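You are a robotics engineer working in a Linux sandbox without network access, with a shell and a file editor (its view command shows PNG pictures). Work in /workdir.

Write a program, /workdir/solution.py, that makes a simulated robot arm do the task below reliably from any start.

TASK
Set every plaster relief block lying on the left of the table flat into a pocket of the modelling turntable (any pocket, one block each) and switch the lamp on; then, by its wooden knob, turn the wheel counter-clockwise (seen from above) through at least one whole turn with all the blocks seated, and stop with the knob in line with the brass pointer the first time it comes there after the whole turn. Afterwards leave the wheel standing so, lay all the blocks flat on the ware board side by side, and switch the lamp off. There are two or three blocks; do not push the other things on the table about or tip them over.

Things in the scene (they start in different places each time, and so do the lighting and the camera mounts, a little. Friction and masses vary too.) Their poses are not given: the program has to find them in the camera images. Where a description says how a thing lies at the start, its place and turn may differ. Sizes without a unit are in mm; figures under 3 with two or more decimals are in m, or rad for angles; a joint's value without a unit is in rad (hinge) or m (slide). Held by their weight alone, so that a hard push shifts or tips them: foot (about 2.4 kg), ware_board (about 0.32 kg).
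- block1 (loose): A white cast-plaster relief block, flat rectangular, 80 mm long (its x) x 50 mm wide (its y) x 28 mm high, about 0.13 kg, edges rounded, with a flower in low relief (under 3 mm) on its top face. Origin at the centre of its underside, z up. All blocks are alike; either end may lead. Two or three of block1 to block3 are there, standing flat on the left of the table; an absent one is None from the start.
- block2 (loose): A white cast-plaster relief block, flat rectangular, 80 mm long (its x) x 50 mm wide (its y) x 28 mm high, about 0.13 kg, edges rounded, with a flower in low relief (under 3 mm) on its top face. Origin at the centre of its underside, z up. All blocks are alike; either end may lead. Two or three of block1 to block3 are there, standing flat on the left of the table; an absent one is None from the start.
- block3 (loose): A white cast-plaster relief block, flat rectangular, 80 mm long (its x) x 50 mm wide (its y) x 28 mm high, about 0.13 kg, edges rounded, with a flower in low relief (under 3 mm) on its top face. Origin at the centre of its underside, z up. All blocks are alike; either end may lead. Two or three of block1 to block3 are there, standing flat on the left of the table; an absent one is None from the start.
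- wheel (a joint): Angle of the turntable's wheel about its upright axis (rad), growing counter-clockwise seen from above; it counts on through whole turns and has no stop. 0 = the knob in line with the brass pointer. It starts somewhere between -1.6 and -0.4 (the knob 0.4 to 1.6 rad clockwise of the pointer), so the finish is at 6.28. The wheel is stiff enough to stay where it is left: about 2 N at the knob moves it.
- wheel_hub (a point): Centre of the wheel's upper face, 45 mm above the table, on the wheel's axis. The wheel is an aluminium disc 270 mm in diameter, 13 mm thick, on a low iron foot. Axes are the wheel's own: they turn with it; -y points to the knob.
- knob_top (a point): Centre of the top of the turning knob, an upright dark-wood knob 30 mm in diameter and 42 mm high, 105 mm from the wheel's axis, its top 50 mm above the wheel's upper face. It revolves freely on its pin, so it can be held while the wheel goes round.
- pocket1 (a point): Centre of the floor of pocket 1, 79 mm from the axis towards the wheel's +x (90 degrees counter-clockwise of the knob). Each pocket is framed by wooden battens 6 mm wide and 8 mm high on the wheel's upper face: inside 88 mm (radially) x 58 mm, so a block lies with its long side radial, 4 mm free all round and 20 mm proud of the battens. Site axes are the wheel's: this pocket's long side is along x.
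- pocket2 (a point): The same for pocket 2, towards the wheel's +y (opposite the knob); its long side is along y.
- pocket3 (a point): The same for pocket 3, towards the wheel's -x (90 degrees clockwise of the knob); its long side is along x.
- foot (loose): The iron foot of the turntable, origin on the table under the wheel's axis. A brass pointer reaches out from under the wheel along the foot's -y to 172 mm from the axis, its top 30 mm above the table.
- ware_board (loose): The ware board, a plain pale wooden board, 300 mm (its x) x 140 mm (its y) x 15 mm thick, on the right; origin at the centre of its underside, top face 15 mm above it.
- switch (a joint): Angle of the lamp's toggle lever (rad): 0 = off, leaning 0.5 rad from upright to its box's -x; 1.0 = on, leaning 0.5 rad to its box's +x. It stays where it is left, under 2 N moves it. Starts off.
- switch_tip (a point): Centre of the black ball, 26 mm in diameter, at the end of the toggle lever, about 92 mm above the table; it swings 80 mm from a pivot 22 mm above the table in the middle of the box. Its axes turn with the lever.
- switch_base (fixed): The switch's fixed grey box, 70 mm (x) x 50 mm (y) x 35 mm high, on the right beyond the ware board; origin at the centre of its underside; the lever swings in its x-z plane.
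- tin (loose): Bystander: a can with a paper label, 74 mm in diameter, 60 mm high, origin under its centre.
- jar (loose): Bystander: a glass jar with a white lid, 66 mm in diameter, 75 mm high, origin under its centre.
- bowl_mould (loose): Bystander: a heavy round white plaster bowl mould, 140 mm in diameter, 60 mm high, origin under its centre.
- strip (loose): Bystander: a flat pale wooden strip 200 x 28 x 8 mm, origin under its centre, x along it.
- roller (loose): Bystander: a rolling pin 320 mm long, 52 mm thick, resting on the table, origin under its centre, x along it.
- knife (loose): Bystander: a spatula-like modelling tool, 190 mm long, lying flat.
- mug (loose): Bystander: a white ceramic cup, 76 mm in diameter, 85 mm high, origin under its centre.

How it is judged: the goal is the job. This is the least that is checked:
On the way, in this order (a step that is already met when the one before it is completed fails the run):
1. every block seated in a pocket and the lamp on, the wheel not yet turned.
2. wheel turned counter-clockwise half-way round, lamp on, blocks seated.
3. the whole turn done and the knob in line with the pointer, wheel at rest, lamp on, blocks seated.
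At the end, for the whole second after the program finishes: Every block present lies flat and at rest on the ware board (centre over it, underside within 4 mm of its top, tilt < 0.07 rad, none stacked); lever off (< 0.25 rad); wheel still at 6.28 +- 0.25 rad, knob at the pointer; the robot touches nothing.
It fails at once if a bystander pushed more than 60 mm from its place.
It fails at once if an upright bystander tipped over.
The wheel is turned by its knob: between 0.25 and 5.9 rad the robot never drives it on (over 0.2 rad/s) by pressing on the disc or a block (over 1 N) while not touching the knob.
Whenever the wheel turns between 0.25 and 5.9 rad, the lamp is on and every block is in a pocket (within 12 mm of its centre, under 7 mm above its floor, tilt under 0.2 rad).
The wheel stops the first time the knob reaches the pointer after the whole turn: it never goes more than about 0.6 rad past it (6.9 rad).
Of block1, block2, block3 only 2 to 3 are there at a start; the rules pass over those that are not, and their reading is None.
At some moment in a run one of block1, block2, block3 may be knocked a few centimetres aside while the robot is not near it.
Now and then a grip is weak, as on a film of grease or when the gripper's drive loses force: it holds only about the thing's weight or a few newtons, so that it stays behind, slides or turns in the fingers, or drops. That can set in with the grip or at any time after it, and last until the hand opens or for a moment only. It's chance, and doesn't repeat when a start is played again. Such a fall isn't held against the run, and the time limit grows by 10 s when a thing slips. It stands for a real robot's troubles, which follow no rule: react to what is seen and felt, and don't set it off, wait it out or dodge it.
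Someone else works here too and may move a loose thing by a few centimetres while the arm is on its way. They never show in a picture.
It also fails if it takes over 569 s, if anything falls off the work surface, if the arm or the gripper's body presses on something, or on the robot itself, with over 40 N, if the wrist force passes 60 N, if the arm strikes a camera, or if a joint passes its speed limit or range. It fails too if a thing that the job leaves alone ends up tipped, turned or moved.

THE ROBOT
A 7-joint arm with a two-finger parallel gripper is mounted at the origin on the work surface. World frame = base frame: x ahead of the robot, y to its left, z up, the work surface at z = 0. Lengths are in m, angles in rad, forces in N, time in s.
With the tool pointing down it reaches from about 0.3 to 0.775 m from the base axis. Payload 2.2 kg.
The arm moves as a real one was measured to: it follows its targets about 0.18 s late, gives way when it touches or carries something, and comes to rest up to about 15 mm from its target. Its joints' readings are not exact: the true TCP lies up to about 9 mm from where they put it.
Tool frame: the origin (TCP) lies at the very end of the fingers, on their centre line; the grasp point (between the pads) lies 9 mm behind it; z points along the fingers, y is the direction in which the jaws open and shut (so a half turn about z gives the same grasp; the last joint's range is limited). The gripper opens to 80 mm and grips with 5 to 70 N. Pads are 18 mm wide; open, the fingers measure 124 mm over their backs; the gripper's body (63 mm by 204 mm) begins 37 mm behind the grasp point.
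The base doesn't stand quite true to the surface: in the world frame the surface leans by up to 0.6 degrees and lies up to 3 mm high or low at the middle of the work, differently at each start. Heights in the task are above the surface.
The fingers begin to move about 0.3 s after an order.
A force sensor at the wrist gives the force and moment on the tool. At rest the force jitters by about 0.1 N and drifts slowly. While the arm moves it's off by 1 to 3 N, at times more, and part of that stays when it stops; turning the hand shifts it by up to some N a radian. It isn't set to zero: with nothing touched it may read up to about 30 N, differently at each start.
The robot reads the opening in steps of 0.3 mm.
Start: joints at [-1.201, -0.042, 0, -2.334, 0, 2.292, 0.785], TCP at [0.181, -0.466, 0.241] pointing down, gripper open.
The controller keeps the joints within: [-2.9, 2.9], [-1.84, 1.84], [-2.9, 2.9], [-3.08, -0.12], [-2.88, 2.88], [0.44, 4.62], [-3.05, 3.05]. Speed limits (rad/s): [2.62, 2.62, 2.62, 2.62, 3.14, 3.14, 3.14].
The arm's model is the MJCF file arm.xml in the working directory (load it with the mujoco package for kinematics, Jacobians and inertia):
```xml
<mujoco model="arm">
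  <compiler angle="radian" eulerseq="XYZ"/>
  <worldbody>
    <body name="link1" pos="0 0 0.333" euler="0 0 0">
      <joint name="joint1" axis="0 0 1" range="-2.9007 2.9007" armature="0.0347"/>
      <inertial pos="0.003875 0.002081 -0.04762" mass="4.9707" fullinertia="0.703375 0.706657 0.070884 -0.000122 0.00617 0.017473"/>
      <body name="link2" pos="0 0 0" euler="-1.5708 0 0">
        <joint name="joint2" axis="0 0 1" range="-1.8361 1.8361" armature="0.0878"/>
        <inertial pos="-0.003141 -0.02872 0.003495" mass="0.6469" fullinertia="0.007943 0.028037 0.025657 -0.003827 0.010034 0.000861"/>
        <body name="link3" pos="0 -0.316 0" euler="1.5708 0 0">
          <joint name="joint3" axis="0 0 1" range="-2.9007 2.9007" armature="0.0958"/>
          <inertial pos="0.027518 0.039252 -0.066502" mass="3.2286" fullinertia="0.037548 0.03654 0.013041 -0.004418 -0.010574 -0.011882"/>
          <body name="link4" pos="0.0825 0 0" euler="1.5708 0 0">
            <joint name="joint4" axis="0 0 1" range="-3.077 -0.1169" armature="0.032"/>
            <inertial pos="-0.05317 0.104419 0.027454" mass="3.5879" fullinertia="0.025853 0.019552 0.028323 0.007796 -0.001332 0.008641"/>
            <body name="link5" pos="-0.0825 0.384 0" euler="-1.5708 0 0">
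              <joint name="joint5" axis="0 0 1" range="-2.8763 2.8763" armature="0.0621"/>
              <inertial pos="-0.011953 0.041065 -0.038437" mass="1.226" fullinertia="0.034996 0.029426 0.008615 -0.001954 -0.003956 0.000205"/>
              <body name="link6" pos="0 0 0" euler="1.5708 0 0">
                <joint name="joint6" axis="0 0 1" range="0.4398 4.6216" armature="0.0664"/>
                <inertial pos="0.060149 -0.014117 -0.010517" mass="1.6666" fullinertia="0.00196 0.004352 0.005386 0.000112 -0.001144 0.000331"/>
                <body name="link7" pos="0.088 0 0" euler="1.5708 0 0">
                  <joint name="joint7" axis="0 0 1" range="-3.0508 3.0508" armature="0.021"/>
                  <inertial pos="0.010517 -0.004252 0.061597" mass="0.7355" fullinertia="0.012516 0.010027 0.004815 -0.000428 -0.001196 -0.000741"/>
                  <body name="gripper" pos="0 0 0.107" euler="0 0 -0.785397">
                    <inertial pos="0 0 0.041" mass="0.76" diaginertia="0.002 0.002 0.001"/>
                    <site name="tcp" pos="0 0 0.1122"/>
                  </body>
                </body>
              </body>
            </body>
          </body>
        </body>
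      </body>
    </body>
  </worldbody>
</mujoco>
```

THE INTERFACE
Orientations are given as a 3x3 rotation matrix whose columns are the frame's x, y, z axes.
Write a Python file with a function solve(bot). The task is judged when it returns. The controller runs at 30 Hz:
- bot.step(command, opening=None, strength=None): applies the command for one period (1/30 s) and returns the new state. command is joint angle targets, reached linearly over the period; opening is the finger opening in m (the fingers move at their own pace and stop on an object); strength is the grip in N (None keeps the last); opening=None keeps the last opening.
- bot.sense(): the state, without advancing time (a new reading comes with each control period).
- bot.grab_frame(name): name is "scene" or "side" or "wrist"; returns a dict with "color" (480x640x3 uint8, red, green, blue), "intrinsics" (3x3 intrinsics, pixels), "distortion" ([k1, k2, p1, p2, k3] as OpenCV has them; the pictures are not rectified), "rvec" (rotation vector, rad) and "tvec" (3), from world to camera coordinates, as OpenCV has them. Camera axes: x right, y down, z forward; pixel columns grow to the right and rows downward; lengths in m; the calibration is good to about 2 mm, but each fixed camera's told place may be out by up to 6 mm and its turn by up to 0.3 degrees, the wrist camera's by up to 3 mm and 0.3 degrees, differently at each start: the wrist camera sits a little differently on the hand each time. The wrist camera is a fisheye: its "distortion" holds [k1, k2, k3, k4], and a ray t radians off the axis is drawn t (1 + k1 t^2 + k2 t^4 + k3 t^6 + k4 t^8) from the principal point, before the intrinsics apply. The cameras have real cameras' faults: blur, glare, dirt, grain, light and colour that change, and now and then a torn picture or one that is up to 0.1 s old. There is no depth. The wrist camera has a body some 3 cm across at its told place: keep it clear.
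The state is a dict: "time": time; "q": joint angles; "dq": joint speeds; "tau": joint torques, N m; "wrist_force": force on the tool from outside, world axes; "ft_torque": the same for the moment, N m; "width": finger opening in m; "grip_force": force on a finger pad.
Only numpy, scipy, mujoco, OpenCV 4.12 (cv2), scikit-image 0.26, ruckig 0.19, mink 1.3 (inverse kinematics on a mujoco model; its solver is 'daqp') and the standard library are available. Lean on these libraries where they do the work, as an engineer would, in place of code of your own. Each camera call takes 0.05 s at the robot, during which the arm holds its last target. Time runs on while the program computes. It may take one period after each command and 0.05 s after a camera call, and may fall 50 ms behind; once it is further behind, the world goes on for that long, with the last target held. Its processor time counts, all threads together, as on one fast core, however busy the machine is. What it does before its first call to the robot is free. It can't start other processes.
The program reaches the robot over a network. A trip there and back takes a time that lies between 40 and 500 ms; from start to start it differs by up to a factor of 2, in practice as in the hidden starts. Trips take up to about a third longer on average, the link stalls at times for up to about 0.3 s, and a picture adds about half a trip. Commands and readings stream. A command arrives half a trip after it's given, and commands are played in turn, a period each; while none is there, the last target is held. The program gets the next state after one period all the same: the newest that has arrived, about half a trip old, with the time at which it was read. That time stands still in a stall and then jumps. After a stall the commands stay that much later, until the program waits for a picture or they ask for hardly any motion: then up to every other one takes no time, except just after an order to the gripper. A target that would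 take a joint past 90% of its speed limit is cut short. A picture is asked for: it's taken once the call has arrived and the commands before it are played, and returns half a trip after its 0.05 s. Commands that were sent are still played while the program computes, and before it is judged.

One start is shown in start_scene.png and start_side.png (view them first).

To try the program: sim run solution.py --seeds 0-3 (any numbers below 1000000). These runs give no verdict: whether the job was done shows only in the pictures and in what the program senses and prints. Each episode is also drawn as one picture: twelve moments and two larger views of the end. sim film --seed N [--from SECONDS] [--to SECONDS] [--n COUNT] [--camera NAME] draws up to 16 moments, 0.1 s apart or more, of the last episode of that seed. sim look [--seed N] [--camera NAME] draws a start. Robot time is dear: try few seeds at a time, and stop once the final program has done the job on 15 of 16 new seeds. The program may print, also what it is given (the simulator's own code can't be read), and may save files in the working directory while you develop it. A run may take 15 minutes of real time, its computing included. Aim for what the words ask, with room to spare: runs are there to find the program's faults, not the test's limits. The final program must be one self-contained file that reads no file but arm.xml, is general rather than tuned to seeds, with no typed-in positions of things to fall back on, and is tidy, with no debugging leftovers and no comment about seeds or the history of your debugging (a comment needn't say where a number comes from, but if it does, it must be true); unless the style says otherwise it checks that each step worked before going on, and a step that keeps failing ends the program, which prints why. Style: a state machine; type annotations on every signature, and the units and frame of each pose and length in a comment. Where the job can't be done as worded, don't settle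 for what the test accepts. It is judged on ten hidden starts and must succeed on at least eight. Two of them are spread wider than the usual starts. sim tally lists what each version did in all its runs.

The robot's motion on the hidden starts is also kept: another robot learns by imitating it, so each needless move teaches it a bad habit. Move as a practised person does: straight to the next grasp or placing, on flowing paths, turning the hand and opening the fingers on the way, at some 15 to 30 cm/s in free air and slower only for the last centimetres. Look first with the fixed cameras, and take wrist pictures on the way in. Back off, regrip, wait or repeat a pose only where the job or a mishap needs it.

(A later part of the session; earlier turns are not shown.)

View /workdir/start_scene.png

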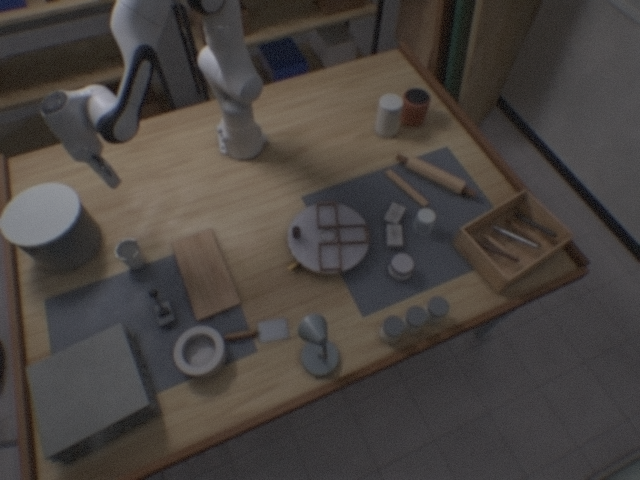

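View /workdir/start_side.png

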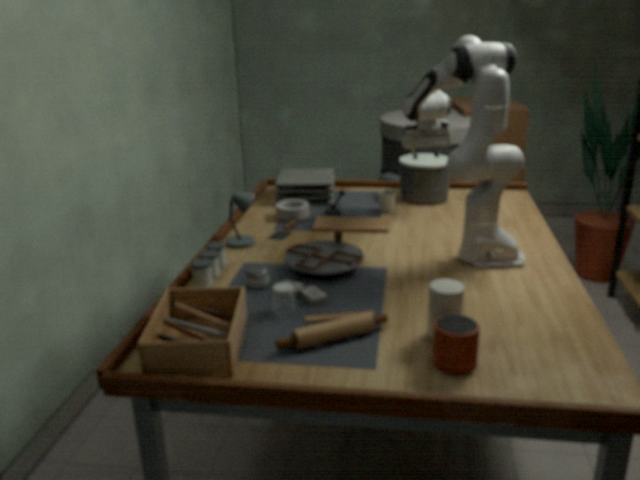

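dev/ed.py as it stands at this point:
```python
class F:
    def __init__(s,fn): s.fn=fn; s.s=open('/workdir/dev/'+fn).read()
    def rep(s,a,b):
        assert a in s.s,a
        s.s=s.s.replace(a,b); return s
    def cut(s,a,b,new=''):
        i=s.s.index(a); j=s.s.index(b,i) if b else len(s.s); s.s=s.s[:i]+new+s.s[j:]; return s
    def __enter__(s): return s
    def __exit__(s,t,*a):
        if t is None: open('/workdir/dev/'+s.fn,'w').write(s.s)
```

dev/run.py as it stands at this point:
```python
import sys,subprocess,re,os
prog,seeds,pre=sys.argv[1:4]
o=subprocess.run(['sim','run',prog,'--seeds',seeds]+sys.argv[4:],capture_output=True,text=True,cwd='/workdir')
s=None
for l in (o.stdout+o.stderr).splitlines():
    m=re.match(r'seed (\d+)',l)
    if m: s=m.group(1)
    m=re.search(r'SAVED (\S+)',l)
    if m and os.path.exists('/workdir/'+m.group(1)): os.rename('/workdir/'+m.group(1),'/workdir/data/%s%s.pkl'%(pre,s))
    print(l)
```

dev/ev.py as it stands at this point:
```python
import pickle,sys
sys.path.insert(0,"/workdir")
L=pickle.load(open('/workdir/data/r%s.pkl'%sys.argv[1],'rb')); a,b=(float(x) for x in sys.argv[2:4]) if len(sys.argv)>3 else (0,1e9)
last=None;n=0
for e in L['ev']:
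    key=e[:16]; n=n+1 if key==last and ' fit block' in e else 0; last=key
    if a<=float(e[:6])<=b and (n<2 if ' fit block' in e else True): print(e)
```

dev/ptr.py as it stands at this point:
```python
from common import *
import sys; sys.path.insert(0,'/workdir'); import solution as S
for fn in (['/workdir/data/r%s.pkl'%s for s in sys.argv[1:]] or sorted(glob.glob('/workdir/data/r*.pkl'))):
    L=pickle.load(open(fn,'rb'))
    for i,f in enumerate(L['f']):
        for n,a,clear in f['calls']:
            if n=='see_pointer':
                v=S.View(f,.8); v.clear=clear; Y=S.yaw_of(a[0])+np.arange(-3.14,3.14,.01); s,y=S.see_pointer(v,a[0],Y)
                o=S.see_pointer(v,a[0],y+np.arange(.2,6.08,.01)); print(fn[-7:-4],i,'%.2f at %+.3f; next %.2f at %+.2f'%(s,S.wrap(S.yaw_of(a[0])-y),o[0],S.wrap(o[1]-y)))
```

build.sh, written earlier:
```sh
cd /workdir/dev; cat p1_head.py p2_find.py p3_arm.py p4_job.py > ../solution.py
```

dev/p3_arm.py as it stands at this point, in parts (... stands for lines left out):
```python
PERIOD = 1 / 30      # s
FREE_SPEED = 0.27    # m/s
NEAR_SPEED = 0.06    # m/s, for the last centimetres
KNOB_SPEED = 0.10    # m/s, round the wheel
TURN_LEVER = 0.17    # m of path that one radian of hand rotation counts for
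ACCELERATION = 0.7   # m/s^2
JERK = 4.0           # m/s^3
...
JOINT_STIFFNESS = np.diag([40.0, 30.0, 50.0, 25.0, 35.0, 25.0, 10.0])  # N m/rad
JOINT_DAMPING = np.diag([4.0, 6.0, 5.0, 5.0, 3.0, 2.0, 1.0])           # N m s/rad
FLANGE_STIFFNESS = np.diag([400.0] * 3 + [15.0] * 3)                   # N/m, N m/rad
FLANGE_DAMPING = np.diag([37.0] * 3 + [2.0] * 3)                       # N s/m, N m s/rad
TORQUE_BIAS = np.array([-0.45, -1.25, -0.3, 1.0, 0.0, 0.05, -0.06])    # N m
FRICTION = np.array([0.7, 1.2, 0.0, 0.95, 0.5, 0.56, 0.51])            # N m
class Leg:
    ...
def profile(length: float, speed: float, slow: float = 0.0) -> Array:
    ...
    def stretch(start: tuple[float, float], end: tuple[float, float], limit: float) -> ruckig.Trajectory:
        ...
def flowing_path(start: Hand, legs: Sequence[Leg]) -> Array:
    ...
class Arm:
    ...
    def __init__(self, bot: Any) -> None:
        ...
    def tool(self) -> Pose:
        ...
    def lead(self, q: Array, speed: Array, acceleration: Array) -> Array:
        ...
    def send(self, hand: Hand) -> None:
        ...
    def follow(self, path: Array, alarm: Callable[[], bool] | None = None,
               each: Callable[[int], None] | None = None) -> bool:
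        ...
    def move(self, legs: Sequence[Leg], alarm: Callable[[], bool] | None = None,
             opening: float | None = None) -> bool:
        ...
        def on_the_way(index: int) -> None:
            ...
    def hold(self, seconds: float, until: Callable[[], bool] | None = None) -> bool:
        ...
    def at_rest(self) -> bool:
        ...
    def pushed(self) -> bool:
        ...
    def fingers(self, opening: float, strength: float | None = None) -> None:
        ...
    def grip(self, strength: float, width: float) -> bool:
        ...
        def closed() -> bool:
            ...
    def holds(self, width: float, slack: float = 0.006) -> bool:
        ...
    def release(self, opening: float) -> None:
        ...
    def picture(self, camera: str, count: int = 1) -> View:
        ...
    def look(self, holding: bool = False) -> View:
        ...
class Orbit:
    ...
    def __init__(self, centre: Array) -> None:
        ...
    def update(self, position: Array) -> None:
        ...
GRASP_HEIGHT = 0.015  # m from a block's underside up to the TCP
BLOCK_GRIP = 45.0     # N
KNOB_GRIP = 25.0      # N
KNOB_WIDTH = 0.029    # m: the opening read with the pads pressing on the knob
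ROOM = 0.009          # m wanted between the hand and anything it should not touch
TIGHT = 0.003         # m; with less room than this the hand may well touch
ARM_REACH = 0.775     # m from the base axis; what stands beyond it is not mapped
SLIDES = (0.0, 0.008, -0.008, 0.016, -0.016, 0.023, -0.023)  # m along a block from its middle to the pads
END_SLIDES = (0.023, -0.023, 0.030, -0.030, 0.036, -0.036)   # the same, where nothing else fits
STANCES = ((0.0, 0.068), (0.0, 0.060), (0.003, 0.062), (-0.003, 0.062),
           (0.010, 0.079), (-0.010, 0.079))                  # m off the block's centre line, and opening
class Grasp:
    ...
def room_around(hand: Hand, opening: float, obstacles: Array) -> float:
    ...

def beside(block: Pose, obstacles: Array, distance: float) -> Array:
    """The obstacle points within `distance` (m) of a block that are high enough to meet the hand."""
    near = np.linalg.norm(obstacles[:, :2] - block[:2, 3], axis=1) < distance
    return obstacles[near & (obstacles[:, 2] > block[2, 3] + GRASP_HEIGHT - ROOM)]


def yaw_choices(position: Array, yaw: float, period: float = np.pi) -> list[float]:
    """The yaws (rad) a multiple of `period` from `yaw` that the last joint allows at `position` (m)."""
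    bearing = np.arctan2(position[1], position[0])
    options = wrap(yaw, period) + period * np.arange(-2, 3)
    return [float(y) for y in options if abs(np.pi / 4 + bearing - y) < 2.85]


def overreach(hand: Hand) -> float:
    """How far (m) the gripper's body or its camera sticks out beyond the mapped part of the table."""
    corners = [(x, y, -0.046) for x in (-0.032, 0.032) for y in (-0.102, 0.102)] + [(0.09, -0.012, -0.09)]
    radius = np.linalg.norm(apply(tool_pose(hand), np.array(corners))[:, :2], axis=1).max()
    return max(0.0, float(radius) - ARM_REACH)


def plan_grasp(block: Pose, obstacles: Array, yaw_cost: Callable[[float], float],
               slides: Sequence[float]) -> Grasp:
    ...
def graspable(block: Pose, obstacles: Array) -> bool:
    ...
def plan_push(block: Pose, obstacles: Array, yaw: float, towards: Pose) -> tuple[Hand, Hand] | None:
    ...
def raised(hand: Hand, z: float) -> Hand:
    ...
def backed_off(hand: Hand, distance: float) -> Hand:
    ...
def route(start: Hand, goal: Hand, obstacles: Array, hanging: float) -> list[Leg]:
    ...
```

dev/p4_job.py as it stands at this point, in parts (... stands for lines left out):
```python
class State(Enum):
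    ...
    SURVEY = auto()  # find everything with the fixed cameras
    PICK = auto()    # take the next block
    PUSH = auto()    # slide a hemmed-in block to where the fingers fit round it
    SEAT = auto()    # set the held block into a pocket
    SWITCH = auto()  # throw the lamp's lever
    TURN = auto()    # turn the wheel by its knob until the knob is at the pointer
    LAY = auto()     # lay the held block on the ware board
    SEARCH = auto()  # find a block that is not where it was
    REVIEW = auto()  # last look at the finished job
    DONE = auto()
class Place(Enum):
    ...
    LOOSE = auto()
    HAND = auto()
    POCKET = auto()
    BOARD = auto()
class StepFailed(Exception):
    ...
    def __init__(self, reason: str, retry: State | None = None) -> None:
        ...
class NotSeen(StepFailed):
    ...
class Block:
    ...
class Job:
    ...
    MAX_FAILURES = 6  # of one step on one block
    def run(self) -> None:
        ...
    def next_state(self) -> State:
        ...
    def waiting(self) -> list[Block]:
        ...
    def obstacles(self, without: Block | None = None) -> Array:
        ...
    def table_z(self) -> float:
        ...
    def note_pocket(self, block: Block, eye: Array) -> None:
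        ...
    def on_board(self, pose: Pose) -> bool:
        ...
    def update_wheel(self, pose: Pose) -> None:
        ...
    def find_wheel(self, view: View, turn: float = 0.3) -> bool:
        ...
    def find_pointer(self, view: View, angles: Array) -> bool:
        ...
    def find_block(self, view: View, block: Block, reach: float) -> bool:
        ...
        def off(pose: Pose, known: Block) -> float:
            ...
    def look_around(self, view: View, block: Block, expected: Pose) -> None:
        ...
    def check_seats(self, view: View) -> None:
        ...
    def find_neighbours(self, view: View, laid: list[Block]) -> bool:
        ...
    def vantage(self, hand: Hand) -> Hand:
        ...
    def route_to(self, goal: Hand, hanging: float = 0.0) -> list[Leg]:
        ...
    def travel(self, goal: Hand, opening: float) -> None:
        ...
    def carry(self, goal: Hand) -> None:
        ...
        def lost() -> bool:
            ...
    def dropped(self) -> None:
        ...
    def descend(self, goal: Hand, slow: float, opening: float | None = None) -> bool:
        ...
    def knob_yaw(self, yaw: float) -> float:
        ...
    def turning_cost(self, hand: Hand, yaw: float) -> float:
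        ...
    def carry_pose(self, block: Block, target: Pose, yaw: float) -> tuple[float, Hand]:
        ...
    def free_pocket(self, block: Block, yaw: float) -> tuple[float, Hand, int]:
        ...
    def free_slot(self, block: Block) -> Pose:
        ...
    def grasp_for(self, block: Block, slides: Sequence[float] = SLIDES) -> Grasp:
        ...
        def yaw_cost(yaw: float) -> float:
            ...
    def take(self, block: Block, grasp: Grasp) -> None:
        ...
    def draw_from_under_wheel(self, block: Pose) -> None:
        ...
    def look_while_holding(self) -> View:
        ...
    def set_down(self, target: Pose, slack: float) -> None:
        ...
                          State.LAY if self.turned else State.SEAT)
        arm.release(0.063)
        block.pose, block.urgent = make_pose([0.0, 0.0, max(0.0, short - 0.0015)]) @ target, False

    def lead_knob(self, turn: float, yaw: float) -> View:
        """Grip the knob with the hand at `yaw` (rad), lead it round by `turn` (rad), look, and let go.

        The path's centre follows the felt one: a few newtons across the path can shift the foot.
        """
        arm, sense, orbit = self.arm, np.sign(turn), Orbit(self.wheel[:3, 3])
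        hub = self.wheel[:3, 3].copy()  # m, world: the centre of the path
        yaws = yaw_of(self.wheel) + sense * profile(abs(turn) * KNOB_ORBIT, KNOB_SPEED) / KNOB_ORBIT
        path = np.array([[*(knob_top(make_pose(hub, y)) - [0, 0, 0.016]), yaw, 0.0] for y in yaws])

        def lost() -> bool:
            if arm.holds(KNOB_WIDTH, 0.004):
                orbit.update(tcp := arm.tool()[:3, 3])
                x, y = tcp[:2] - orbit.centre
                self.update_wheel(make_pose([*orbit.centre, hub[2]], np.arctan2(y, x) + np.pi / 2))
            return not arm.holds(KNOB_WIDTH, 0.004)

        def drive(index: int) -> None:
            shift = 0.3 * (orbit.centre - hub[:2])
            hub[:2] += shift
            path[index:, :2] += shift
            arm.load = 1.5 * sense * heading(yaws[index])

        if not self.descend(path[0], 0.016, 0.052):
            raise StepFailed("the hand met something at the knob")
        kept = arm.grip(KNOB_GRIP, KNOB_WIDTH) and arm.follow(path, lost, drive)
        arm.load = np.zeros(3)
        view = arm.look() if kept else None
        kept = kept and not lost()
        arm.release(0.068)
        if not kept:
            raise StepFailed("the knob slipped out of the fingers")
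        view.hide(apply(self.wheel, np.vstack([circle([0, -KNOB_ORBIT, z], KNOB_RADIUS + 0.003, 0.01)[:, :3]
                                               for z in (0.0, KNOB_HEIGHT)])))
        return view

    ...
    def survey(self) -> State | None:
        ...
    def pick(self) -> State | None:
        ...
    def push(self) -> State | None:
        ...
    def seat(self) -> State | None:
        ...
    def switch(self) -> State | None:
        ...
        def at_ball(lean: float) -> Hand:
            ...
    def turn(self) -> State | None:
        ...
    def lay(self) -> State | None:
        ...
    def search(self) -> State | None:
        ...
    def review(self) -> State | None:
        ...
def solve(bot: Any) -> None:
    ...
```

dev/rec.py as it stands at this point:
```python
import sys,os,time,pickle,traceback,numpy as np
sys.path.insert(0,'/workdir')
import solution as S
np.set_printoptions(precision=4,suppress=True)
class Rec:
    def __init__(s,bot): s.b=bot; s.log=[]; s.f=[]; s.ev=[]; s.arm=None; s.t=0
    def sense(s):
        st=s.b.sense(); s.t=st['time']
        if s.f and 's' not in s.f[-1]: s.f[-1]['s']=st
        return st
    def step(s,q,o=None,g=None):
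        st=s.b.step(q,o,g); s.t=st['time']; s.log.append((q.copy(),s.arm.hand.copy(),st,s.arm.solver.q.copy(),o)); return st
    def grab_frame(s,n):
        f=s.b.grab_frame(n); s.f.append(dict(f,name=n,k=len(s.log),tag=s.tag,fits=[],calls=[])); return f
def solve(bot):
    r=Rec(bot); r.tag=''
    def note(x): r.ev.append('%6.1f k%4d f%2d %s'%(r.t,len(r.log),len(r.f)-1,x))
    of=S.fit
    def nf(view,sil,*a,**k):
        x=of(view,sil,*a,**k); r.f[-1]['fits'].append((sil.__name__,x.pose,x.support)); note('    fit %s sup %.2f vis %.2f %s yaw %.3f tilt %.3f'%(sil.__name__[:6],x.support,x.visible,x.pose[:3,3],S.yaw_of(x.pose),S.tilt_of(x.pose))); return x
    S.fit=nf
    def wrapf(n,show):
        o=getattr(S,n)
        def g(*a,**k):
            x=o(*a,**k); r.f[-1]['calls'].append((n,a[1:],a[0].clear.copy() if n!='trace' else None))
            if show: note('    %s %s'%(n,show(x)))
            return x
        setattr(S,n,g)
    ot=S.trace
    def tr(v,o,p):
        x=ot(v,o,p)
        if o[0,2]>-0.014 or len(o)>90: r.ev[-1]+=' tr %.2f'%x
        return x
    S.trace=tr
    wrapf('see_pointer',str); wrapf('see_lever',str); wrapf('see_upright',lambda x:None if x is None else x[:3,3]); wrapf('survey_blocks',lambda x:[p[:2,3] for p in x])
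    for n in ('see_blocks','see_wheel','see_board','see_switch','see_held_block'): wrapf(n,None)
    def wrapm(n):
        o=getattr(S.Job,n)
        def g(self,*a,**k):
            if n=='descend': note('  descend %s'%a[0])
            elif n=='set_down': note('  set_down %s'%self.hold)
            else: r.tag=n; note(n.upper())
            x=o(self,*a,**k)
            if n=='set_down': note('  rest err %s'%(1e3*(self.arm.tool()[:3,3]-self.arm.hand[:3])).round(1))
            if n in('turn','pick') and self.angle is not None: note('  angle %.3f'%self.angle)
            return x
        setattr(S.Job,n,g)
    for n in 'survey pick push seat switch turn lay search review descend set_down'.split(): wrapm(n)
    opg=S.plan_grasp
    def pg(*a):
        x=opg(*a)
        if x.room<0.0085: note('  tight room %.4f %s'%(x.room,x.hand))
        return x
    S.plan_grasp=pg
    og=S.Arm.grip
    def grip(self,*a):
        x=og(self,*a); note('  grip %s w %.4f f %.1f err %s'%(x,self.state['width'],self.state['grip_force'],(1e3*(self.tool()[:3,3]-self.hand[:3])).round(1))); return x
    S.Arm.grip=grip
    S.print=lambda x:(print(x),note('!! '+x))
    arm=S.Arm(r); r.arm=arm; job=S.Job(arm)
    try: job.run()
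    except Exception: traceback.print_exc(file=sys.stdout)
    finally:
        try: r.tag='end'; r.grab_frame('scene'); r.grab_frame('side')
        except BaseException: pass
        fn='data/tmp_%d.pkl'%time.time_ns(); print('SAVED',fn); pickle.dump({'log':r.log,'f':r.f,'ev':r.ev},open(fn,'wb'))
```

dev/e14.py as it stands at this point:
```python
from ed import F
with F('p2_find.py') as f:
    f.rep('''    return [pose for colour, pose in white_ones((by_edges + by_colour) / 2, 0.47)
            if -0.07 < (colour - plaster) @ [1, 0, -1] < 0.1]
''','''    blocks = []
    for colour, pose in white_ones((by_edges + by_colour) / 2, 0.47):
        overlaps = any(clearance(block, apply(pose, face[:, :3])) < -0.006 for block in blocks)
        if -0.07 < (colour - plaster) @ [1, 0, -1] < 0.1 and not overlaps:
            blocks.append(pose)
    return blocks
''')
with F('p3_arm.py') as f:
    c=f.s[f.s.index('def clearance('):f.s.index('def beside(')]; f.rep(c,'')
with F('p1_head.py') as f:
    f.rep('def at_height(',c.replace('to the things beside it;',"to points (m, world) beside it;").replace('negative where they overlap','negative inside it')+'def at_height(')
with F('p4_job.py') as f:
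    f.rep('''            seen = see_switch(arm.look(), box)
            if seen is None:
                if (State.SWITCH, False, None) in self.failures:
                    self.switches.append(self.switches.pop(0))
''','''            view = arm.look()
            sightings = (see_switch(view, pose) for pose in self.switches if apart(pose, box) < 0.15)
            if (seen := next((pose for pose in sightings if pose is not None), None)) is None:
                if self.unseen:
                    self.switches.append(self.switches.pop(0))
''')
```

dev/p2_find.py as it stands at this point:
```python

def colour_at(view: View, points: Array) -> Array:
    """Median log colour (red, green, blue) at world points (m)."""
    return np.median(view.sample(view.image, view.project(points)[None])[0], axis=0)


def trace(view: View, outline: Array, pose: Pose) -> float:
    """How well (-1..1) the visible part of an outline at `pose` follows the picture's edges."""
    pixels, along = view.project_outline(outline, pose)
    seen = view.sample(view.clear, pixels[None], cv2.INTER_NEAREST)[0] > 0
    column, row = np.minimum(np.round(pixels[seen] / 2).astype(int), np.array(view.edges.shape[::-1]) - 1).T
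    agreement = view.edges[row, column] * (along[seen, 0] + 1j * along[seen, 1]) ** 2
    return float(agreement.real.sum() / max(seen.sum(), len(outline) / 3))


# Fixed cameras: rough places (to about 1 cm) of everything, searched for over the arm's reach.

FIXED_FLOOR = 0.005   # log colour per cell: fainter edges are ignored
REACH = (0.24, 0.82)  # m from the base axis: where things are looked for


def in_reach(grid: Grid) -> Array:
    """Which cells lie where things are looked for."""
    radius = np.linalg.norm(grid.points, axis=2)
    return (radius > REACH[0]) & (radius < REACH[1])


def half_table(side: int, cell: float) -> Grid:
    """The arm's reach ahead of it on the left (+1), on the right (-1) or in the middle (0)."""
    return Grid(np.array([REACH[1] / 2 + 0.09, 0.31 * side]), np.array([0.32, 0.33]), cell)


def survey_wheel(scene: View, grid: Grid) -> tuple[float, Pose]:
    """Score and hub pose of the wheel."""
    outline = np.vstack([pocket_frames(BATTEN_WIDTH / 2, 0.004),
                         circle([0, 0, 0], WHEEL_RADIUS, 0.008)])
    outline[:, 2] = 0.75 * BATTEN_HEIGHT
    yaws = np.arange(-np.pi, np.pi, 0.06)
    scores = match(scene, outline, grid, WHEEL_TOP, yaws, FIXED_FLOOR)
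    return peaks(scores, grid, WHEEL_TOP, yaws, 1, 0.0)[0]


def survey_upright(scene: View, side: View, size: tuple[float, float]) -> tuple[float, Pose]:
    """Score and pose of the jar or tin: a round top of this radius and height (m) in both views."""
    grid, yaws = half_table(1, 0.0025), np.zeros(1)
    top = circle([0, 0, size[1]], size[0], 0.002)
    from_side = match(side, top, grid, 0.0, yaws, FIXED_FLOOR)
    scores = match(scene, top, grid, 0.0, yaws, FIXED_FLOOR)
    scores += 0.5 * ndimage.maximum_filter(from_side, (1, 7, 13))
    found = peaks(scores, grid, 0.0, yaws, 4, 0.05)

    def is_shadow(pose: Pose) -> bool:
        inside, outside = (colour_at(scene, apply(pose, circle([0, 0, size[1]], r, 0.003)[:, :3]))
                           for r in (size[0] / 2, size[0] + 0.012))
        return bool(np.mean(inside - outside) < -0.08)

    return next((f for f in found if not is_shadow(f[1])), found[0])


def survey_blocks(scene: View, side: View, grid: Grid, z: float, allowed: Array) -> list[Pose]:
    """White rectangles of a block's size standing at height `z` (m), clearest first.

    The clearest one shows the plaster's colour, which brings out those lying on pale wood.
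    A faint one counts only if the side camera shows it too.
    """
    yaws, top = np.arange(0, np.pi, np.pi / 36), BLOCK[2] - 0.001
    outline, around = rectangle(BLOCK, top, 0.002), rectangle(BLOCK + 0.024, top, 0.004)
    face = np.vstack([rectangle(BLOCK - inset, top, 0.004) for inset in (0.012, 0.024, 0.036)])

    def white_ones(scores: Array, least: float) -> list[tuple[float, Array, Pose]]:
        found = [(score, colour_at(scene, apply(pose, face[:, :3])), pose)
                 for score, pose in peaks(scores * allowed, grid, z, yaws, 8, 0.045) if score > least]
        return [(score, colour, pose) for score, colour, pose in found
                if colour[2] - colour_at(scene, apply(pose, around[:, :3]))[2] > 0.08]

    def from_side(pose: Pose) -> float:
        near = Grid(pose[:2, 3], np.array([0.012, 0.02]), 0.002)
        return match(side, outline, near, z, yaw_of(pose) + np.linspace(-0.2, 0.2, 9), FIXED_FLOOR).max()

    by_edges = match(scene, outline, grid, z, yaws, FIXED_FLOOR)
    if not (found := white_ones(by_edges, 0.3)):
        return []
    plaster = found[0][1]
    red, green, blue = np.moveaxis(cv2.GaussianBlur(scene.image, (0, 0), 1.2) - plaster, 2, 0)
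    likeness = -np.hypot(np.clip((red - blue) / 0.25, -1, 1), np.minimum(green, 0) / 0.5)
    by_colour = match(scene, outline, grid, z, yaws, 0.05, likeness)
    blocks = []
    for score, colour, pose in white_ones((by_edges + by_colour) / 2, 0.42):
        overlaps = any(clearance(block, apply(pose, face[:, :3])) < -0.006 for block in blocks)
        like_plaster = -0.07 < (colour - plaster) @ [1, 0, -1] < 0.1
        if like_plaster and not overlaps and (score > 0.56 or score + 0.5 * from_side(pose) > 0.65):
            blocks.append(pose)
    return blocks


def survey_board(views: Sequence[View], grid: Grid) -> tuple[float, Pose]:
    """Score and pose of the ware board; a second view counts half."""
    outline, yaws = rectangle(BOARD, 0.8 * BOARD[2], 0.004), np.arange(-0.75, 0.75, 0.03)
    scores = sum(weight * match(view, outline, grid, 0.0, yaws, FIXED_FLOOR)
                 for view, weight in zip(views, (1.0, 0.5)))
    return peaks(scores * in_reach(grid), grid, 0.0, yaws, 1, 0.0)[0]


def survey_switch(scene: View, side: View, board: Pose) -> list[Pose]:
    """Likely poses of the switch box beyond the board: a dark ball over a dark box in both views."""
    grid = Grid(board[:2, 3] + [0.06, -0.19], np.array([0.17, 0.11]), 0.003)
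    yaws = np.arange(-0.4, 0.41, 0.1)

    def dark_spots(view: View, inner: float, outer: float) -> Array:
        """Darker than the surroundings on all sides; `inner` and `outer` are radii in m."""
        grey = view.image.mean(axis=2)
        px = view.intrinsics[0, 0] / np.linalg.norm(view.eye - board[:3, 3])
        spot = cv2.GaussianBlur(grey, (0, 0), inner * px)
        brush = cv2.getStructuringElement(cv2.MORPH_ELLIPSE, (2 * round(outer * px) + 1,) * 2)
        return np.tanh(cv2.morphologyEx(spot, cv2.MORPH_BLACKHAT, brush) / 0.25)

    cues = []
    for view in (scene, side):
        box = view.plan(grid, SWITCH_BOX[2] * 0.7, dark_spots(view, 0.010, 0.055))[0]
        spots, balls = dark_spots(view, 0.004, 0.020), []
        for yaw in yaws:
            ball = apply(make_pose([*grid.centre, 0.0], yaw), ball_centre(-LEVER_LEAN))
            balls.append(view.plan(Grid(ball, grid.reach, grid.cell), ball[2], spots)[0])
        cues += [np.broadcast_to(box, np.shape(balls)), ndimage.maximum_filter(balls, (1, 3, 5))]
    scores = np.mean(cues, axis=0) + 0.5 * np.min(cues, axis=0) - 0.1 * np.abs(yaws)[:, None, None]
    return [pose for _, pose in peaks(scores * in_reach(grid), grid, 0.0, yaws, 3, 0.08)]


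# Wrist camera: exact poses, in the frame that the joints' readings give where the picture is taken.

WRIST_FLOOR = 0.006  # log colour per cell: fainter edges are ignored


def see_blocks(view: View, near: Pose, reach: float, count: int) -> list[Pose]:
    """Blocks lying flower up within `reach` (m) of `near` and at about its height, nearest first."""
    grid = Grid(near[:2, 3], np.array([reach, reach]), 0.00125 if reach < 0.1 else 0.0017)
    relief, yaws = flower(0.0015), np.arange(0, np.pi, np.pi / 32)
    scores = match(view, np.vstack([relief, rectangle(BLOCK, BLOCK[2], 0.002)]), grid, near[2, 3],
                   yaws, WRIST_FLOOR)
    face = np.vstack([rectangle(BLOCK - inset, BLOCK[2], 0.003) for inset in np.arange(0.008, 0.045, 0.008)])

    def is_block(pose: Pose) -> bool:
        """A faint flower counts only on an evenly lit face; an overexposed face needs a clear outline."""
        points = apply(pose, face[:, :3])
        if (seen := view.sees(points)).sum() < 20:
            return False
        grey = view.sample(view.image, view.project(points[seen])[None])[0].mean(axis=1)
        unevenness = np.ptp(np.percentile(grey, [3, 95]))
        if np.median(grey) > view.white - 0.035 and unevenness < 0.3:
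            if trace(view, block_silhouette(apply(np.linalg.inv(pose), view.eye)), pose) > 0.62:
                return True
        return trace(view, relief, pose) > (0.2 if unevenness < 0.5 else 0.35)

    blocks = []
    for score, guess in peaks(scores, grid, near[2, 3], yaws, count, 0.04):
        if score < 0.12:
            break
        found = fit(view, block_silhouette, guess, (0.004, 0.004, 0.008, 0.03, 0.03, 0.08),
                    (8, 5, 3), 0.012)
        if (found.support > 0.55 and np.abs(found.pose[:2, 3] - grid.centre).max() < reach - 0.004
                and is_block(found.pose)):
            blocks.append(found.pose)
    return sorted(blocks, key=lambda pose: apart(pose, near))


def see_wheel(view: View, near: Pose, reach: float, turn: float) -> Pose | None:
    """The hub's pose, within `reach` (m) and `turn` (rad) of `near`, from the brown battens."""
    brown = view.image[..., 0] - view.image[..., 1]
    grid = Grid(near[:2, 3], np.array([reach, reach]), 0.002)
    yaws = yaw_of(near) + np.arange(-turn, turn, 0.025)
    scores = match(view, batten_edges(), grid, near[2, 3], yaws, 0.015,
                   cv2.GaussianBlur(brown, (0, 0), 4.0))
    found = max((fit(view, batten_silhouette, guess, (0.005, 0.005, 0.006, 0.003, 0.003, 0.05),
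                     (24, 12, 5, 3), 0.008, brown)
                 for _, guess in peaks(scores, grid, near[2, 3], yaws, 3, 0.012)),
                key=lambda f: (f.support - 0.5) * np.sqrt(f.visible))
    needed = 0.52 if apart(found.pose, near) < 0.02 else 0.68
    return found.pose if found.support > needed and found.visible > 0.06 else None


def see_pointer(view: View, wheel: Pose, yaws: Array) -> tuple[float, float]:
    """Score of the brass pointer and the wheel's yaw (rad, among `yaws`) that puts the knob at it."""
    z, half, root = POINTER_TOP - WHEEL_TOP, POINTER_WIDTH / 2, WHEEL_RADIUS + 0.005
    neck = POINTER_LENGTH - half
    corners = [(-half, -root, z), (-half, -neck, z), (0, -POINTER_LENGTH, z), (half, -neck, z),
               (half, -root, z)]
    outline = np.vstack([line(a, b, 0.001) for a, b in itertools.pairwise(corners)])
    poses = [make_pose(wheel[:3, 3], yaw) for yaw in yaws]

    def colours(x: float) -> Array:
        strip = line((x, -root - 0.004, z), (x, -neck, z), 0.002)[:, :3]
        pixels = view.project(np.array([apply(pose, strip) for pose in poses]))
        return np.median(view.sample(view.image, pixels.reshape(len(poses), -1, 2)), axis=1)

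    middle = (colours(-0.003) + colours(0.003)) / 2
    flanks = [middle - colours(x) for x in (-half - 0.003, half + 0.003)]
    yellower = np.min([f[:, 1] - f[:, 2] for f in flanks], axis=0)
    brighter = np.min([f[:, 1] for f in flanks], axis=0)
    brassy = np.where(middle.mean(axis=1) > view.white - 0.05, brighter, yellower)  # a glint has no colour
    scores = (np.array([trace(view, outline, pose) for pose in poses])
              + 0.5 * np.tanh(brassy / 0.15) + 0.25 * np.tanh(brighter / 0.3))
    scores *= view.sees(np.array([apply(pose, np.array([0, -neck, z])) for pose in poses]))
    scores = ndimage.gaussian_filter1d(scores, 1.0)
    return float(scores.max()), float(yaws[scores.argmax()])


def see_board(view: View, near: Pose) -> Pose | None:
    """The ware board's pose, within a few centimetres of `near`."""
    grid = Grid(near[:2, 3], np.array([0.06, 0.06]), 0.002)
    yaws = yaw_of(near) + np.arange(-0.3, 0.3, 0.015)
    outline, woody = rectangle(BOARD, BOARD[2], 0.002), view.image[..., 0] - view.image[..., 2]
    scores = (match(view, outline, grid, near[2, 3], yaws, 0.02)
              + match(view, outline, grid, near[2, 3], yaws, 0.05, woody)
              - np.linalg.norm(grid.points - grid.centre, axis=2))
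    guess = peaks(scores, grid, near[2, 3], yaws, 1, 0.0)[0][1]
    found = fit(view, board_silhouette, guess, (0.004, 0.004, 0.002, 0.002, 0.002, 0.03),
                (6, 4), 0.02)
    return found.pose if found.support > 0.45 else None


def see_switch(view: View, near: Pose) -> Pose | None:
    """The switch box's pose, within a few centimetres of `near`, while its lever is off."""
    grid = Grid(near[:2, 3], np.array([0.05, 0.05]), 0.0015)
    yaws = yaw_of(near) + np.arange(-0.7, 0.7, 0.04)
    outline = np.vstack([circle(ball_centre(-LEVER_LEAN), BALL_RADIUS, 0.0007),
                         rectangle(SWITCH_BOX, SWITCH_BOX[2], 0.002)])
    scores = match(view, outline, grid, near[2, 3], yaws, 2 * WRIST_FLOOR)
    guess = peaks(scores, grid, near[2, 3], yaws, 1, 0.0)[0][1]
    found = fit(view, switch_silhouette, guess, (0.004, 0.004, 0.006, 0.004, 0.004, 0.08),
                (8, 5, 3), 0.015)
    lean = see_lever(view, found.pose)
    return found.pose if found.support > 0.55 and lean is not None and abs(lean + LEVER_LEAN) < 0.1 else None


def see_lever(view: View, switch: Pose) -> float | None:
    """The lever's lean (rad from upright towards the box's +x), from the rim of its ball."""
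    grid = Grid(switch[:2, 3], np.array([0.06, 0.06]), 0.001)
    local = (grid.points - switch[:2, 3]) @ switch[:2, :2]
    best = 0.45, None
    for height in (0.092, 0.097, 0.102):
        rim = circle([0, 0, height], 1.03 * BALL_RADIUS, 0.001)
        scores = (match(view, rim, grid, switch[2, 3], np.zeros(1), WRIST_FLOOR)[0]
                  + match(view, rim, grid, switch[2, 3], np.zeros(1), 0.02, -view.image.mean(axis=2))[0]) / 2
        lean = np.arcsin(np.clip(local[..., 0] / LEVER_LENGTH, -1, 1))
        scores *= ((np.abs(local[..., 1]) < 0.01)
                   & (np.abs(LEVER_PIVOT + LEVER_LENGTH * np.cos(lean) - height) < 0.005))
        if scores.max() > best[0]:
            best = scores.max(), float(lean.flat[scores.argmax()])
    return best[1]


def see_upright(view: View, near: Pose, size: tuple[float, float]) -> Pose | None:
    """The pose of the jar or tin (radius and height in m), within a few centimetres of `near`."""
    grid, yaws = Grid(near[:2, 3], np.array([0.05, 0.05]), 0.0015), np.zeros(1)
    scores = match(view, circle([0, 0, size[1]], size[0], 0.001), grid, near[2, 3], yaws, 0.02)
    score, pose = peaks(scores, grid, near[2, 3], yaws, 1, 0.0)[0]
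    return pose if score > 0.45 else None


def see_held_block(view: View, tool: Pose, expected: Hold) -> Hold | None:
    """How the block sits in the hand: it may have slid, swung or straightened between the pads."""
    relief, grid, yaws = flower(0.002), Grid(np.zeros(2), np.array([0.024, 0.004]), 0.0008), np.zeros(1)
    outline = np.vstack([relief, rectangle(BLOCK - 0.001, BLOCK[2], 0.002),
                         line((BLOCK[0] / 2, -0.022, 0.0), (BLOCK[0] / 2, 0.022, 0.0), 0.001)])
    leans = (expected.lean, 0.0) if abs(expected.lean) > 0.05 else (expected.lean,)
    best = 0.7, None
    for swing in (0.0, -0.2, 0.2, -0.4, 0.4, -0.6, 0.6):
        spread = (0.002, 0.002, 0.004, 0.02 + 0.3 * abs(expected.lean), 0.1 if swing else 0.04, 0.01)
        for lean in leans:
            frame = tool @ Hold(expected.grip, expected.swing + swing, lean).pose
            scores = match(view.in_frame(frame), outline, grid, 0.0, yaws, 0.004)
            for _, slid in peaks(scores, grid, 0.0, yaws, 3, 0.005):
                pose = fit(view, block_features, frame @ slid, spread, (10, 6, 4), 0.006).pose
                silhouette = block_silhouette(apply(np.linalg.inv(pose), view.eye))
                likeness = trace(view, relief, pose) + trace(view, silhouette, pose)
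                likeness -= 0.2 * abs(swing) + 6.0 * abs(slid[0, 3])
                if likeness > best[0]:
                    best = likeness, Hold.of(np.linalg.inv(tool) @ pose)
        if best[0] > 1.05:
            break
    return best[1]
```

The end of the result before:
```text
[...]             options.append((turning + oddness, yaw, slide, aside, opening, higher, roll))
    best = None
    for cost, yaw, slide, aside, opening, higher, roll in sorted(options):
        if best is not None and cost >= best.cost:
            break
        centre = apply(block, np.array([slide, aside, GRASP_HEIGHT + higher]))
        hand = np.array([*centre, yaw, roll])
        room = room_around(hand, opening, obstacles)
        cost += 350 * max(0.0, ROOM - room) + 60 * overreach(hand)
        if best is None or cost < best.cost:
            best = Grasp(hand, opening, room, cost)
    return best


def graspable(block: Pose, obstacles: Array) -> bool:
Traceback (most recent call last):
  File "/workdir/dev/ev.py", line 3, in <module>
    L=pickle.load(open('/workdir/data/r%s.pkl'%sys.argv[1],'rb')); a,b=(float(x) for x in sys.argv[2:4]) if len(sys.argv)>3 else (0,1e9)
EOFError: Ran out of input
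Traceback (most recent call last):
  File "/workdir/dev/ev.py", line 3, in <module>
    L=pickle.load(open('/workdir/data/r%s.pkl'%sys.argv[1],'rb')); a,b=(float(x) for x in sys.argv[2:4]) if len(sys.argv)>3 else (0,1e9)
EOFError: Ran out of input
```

```bash
cd /workdir/dev; cat > e18.py <<'E'
from ed import F
with F('p3_arm.py') as f:
    f.cut('def yaw_choices(','def overreach(','''def yaw_range(position: Array) -> tuple[float, float]:
    """The least and greatest yaw (rad) that the last joint allows the hand at `position` (m, world)."""
    middle = np.pi / 4 + np.arctan2(position[1], position[0])
    return middle - 2.85, middle + 2.85


def yaw_choices(position: Array, yaw: float, period: float = np.pi) -> list[float]:
    """The yaws (rad) a multiple of `period` from `yaw` that the hand can take at `position` (m, world)."""
    least, greatest = yaw_range(position)
    return [float(y) for y in wrap(yaw, period) + period * np.arange(-2, 3) if least < y < greatest]


''')
with F('p4_job.py') as f:
    f.rep('''        The path's centre follows the felt one: a few newtons across the path can shift the foot.
''','''        The path's centre follows the felt one: a few newtons across the path can shift the foot.
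        Over the last half circle the hand turns, if need be, so that no finger hides the pointer.
''')
    f.rep('''yaw, 0.0] for y in yaws])

''','''yaw, 0.0] for y in yaws])
        aside = wrap(yaws[-1] - np.pi / 2 - yaw)  # rad: the pointer from the camera's side of the hand
        last_yaw = np.clip(yaw + aside - np.clip(aside, -1.6, 1.6), *yaw_range(path[-1]))
        path[:, 3] += (last_yaw - yaw) * (1 + np.cos(np.minimum(np.abs(yaws[-1] - yaws), np.pi))) / 2

''')
with F('rec.py') as f:
    f.rep("(n,a[1:],a[0].clear","(n,[z for z in a[1:] if not isinstance(z,S.View)],a[0].clear")
E
python e18.py; sh build.sh; rm -f ../data/r714.pkl ../data/r717.pkl;  python run.py dev/rec.py 713 r | grep -v 'drawn\|SAVED'; python ev.py 713 48 72 | grep -v 'fit'; python ptr.py 713; python show.py 713 -q
```

View /workdir/pics/a.png

```text
seed 713: ran (112.16 s, 3.61 s of it while the program computed)
  peaks (forces smoothed over 0.04 s; joint_speed as a share of its limit): {'wrist_N': 12.43, 'joint_speed': 0.55}; upsets: ['block1 was moved 25 mm at 6.0 s']
  printed:
    28.5 s, PICK: there is no room for the fingers round the block
    Job done after 109.1 s.
1 run
  51.3 k1222 f11     see_lever 0.4936438894016119
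  51.3 k1222 f11 TURN
  54.5 k1295 f12     see_pointer (0.795501979254222, -0.3458145674286117)
  54.5 k1295 f12   descend [0.4543 0.0824 0.0833 0.2026 0.    ]
  57.8 k1388 f12   grip True w 0.0286 f 24.9 err [ 0.6  0.6 -0.3]
  67.0 k1643 f13     see_pointer (0.5806692875387088, -6.628999874608199)
  67.0 k1643 f13   angle 6.298
  67.0 k1643 f13 PICK
  69.5 k1689 f14   descend [ 0.6272  0.0837  0.0612 -0.3768  0.    ]
  71.9 k1757 f14   grip True w 0.0499 f 45.0 err [ 0.5 -0.  -1.8]
  71.9 k1757 f14   angle 6.252
  71.9 k1757 f14 LAY
713 12 0.75 at -0.950; next 0.71 at -1.15
713 13 0.56 at +0.010; next 0.12 at +0.23
```

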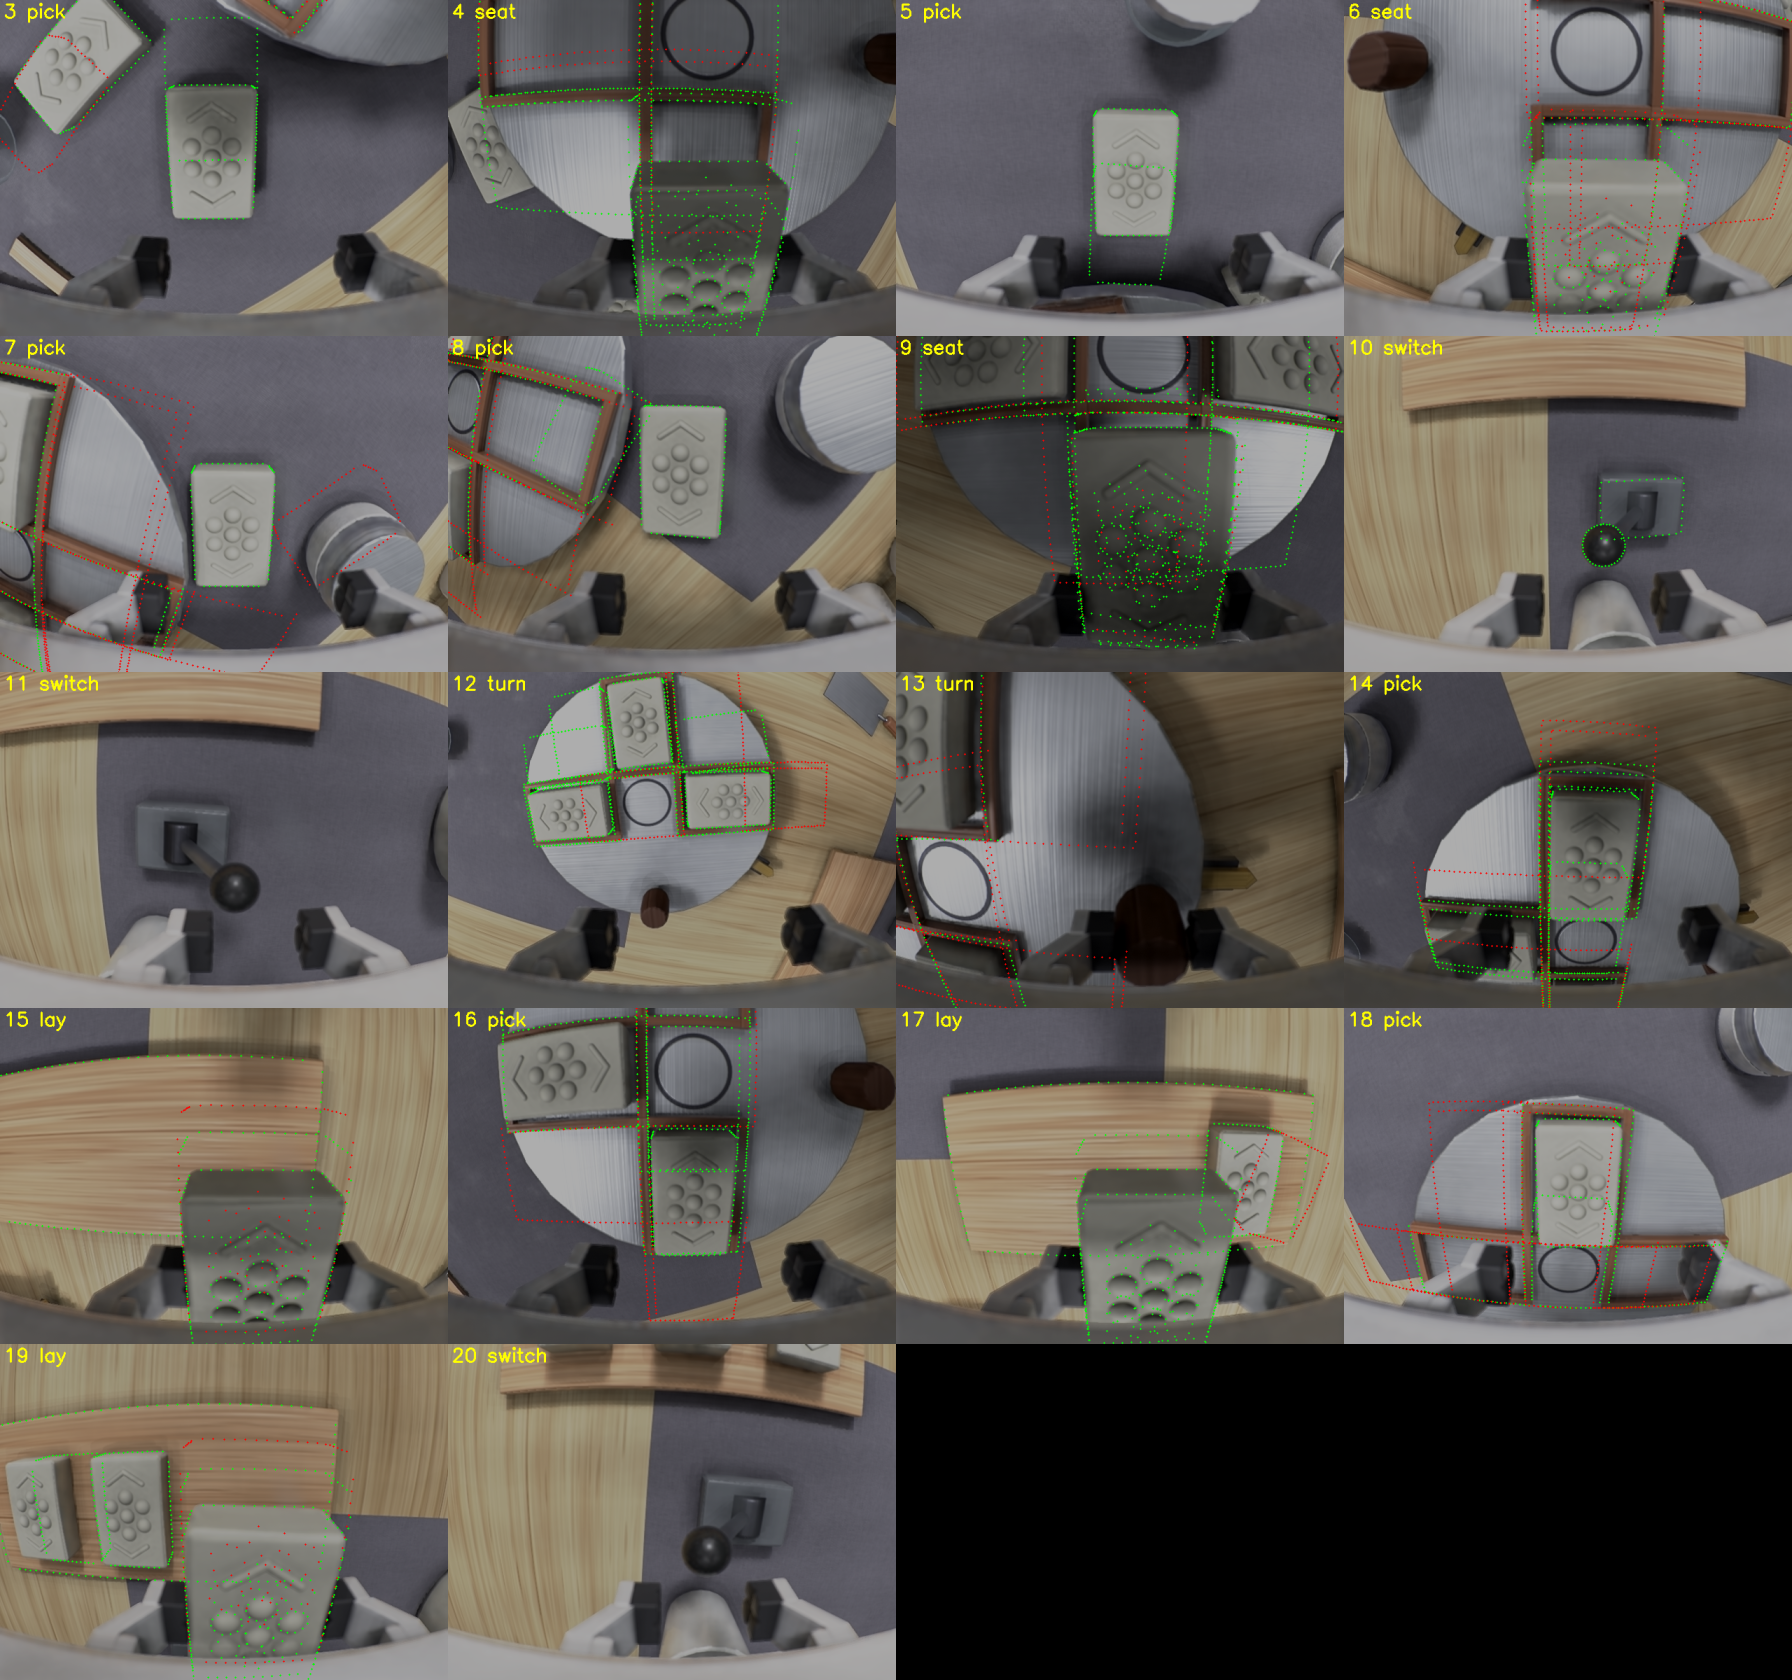

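```bash
cd /workdir/dev; python ptr.py > /tmp/before.txt; cp p2_find.py /tmp/p2.bak; python - <<'E'
from ed import F
with F('p2_find.py') as f:
    f.rep('''    def colours(x: float) -> Array:
        strip = line((x, -root - 0.004, z), (x, -neck, z), 0.002)[:, :3]
''','''    def colours(x: float, start: float = root + 0.004, end: float = neck) -> Array:
        strip = line((x, -start, z), (x, -end, z), 0.002)[:, :3]
''')
    f.rep('''    yellower = np.min([f[:, 1] - f[:, 2] for f in flanks], axis=0)
''','''    beyond = middle - colours(0.0, POINTER_LENGTH + 0.006, POINTER_LENGTH + 0.02)
    yellower = np.min([f[:, 1] - f[:, 2] for f in (*flanks, beyond)], axis=0)
''')
E
sh build.sh; python ptr.py > /tmp/after.txt; paste /tmp/before.txt /tmp/after.txt
```

```text
100 10 0.88 at -0.420; next 0.14 at +2.02	100 10 0.71 at -0.420; next 0.14 at -0.21
101 11 1.20 at -0.510; next 0.40 at +0.27	101 11 1.20 at -0.510; next 0.39 at +0.27
101 12 1.11 at -2.090; next 0.37 at +0.20	101 12 1.09 at -2.090; next 0.36 at +0.20
102 9 1.40 at -0.780; next 0.14 at -0.38	102 9 1.33 at -0.780; next 0.11 at -0.47
103 11 1.18 at -1.320; next 0.33 at -0.33	103 11 1.16 at -1.320; next 0.33 at -0.24
104 12 1.34 at -1.160; next 0.40 at +0.26	104 12 1.32 at -1.160; next 0.31 at +0.27
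105 9 1.12 at -1.140; next 0.10 at +0.20	105 9 1.12 at -1.140; next 0.10 at +0.20
105 10 0.65 at +0.000; next 0.07 at +0.56	105 10 0.65 at +0.000; next 0.06 at +0.22
106 10 0.84 at -0.950; next 0.21 at -2.28	106 10 0.83 at -0.950; next 0.21 at -2.28
107 12 0.89 at -1.010; next 0.11 at +0.29	107 12 0.87 at -1.010; next 0.11 at +1.33
r13 21 0.42 at -1.510; next 0.01 at -2.01	r13 21 0.41 at -1.510; next 0.01 at -2.01
r14 11 1.13 at -1.430; next 0.22 at -0.48	r14 11 1.12 at -1.430; next 0.22 at -0.48
r17 14 0.87 at -1.340; next 0.21 at +0.34	r17 14 0.87 at -1.340; next 0.21 at +0.34
r20 11 1.18 at -1.110; next 0.40 at +0.28	r20 11 1.04 at -1.110; next 0.24 at +0.42
r26 9 1.11 at -0.620; next 0.26 at -1.92	r26 9 1.05 at -0.620; next 0.26 at -1.92
402 9 0.92 at -0.560; next 0.04 at +0.62	402 9 0.91 at -0.560; next 0.04 at +0.62
402 10 0.16 at -0.460; next 0.08 at +0.21	402 10 0.15 at -0.460; next 0.08 at +0.21
402 11 0.76 at -1.020; next 0.14 at -0.66	402 11 0.76 at -1.020; next 0.14 at -0.66
402 12 0.52 at +0.000; next 0.12 at -0.39	402 12 0.52 at +0.000; next 0.11 at -0.39
/r5 12 1.25 at -1.540; next 0.29 at +0.22	/r5 12 1.25 at -1.540; next 0.24 at +0.22
506 14 0.70 at -0.530; next 0.33 at -1.78	506 14 0.70 at -0.530; next 0.33 at -1.78
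506 15 1.15 at -0.010; next 0.30 at +0.23	506 15 1.15 at -0.010; next 0.30 at +0.23
622 9 1.19 at -1.370; next 0.28 at -0.27	622 9 1.17 at -1.370; next 0.28 at -0.27
622 10 0.75 at +0.010; next 0.16 at +0.27	622 10 0.75 at +0.010; next 0.14 at +0.27
/r7 9 1.10 at -1.070; next 0.28 at +0.49	/r7 9 1.10 at -1.070; next 0.27 at +0.40
713 12 0.75 at -0.950; next 0.71 at -1.15	713 12 0.73 at -0.950; next 0.54 at -1.15
713 13 0.56 at +0.010; next 0.12 at +0.23	713 13 0.56 at +0.010; next 0.12 at +0.23
/r9 11 1.09 at -0.740; next 0.07 at -2.23	/r9 11 1.06 at -0.740; next 0.07 at -2.23
```

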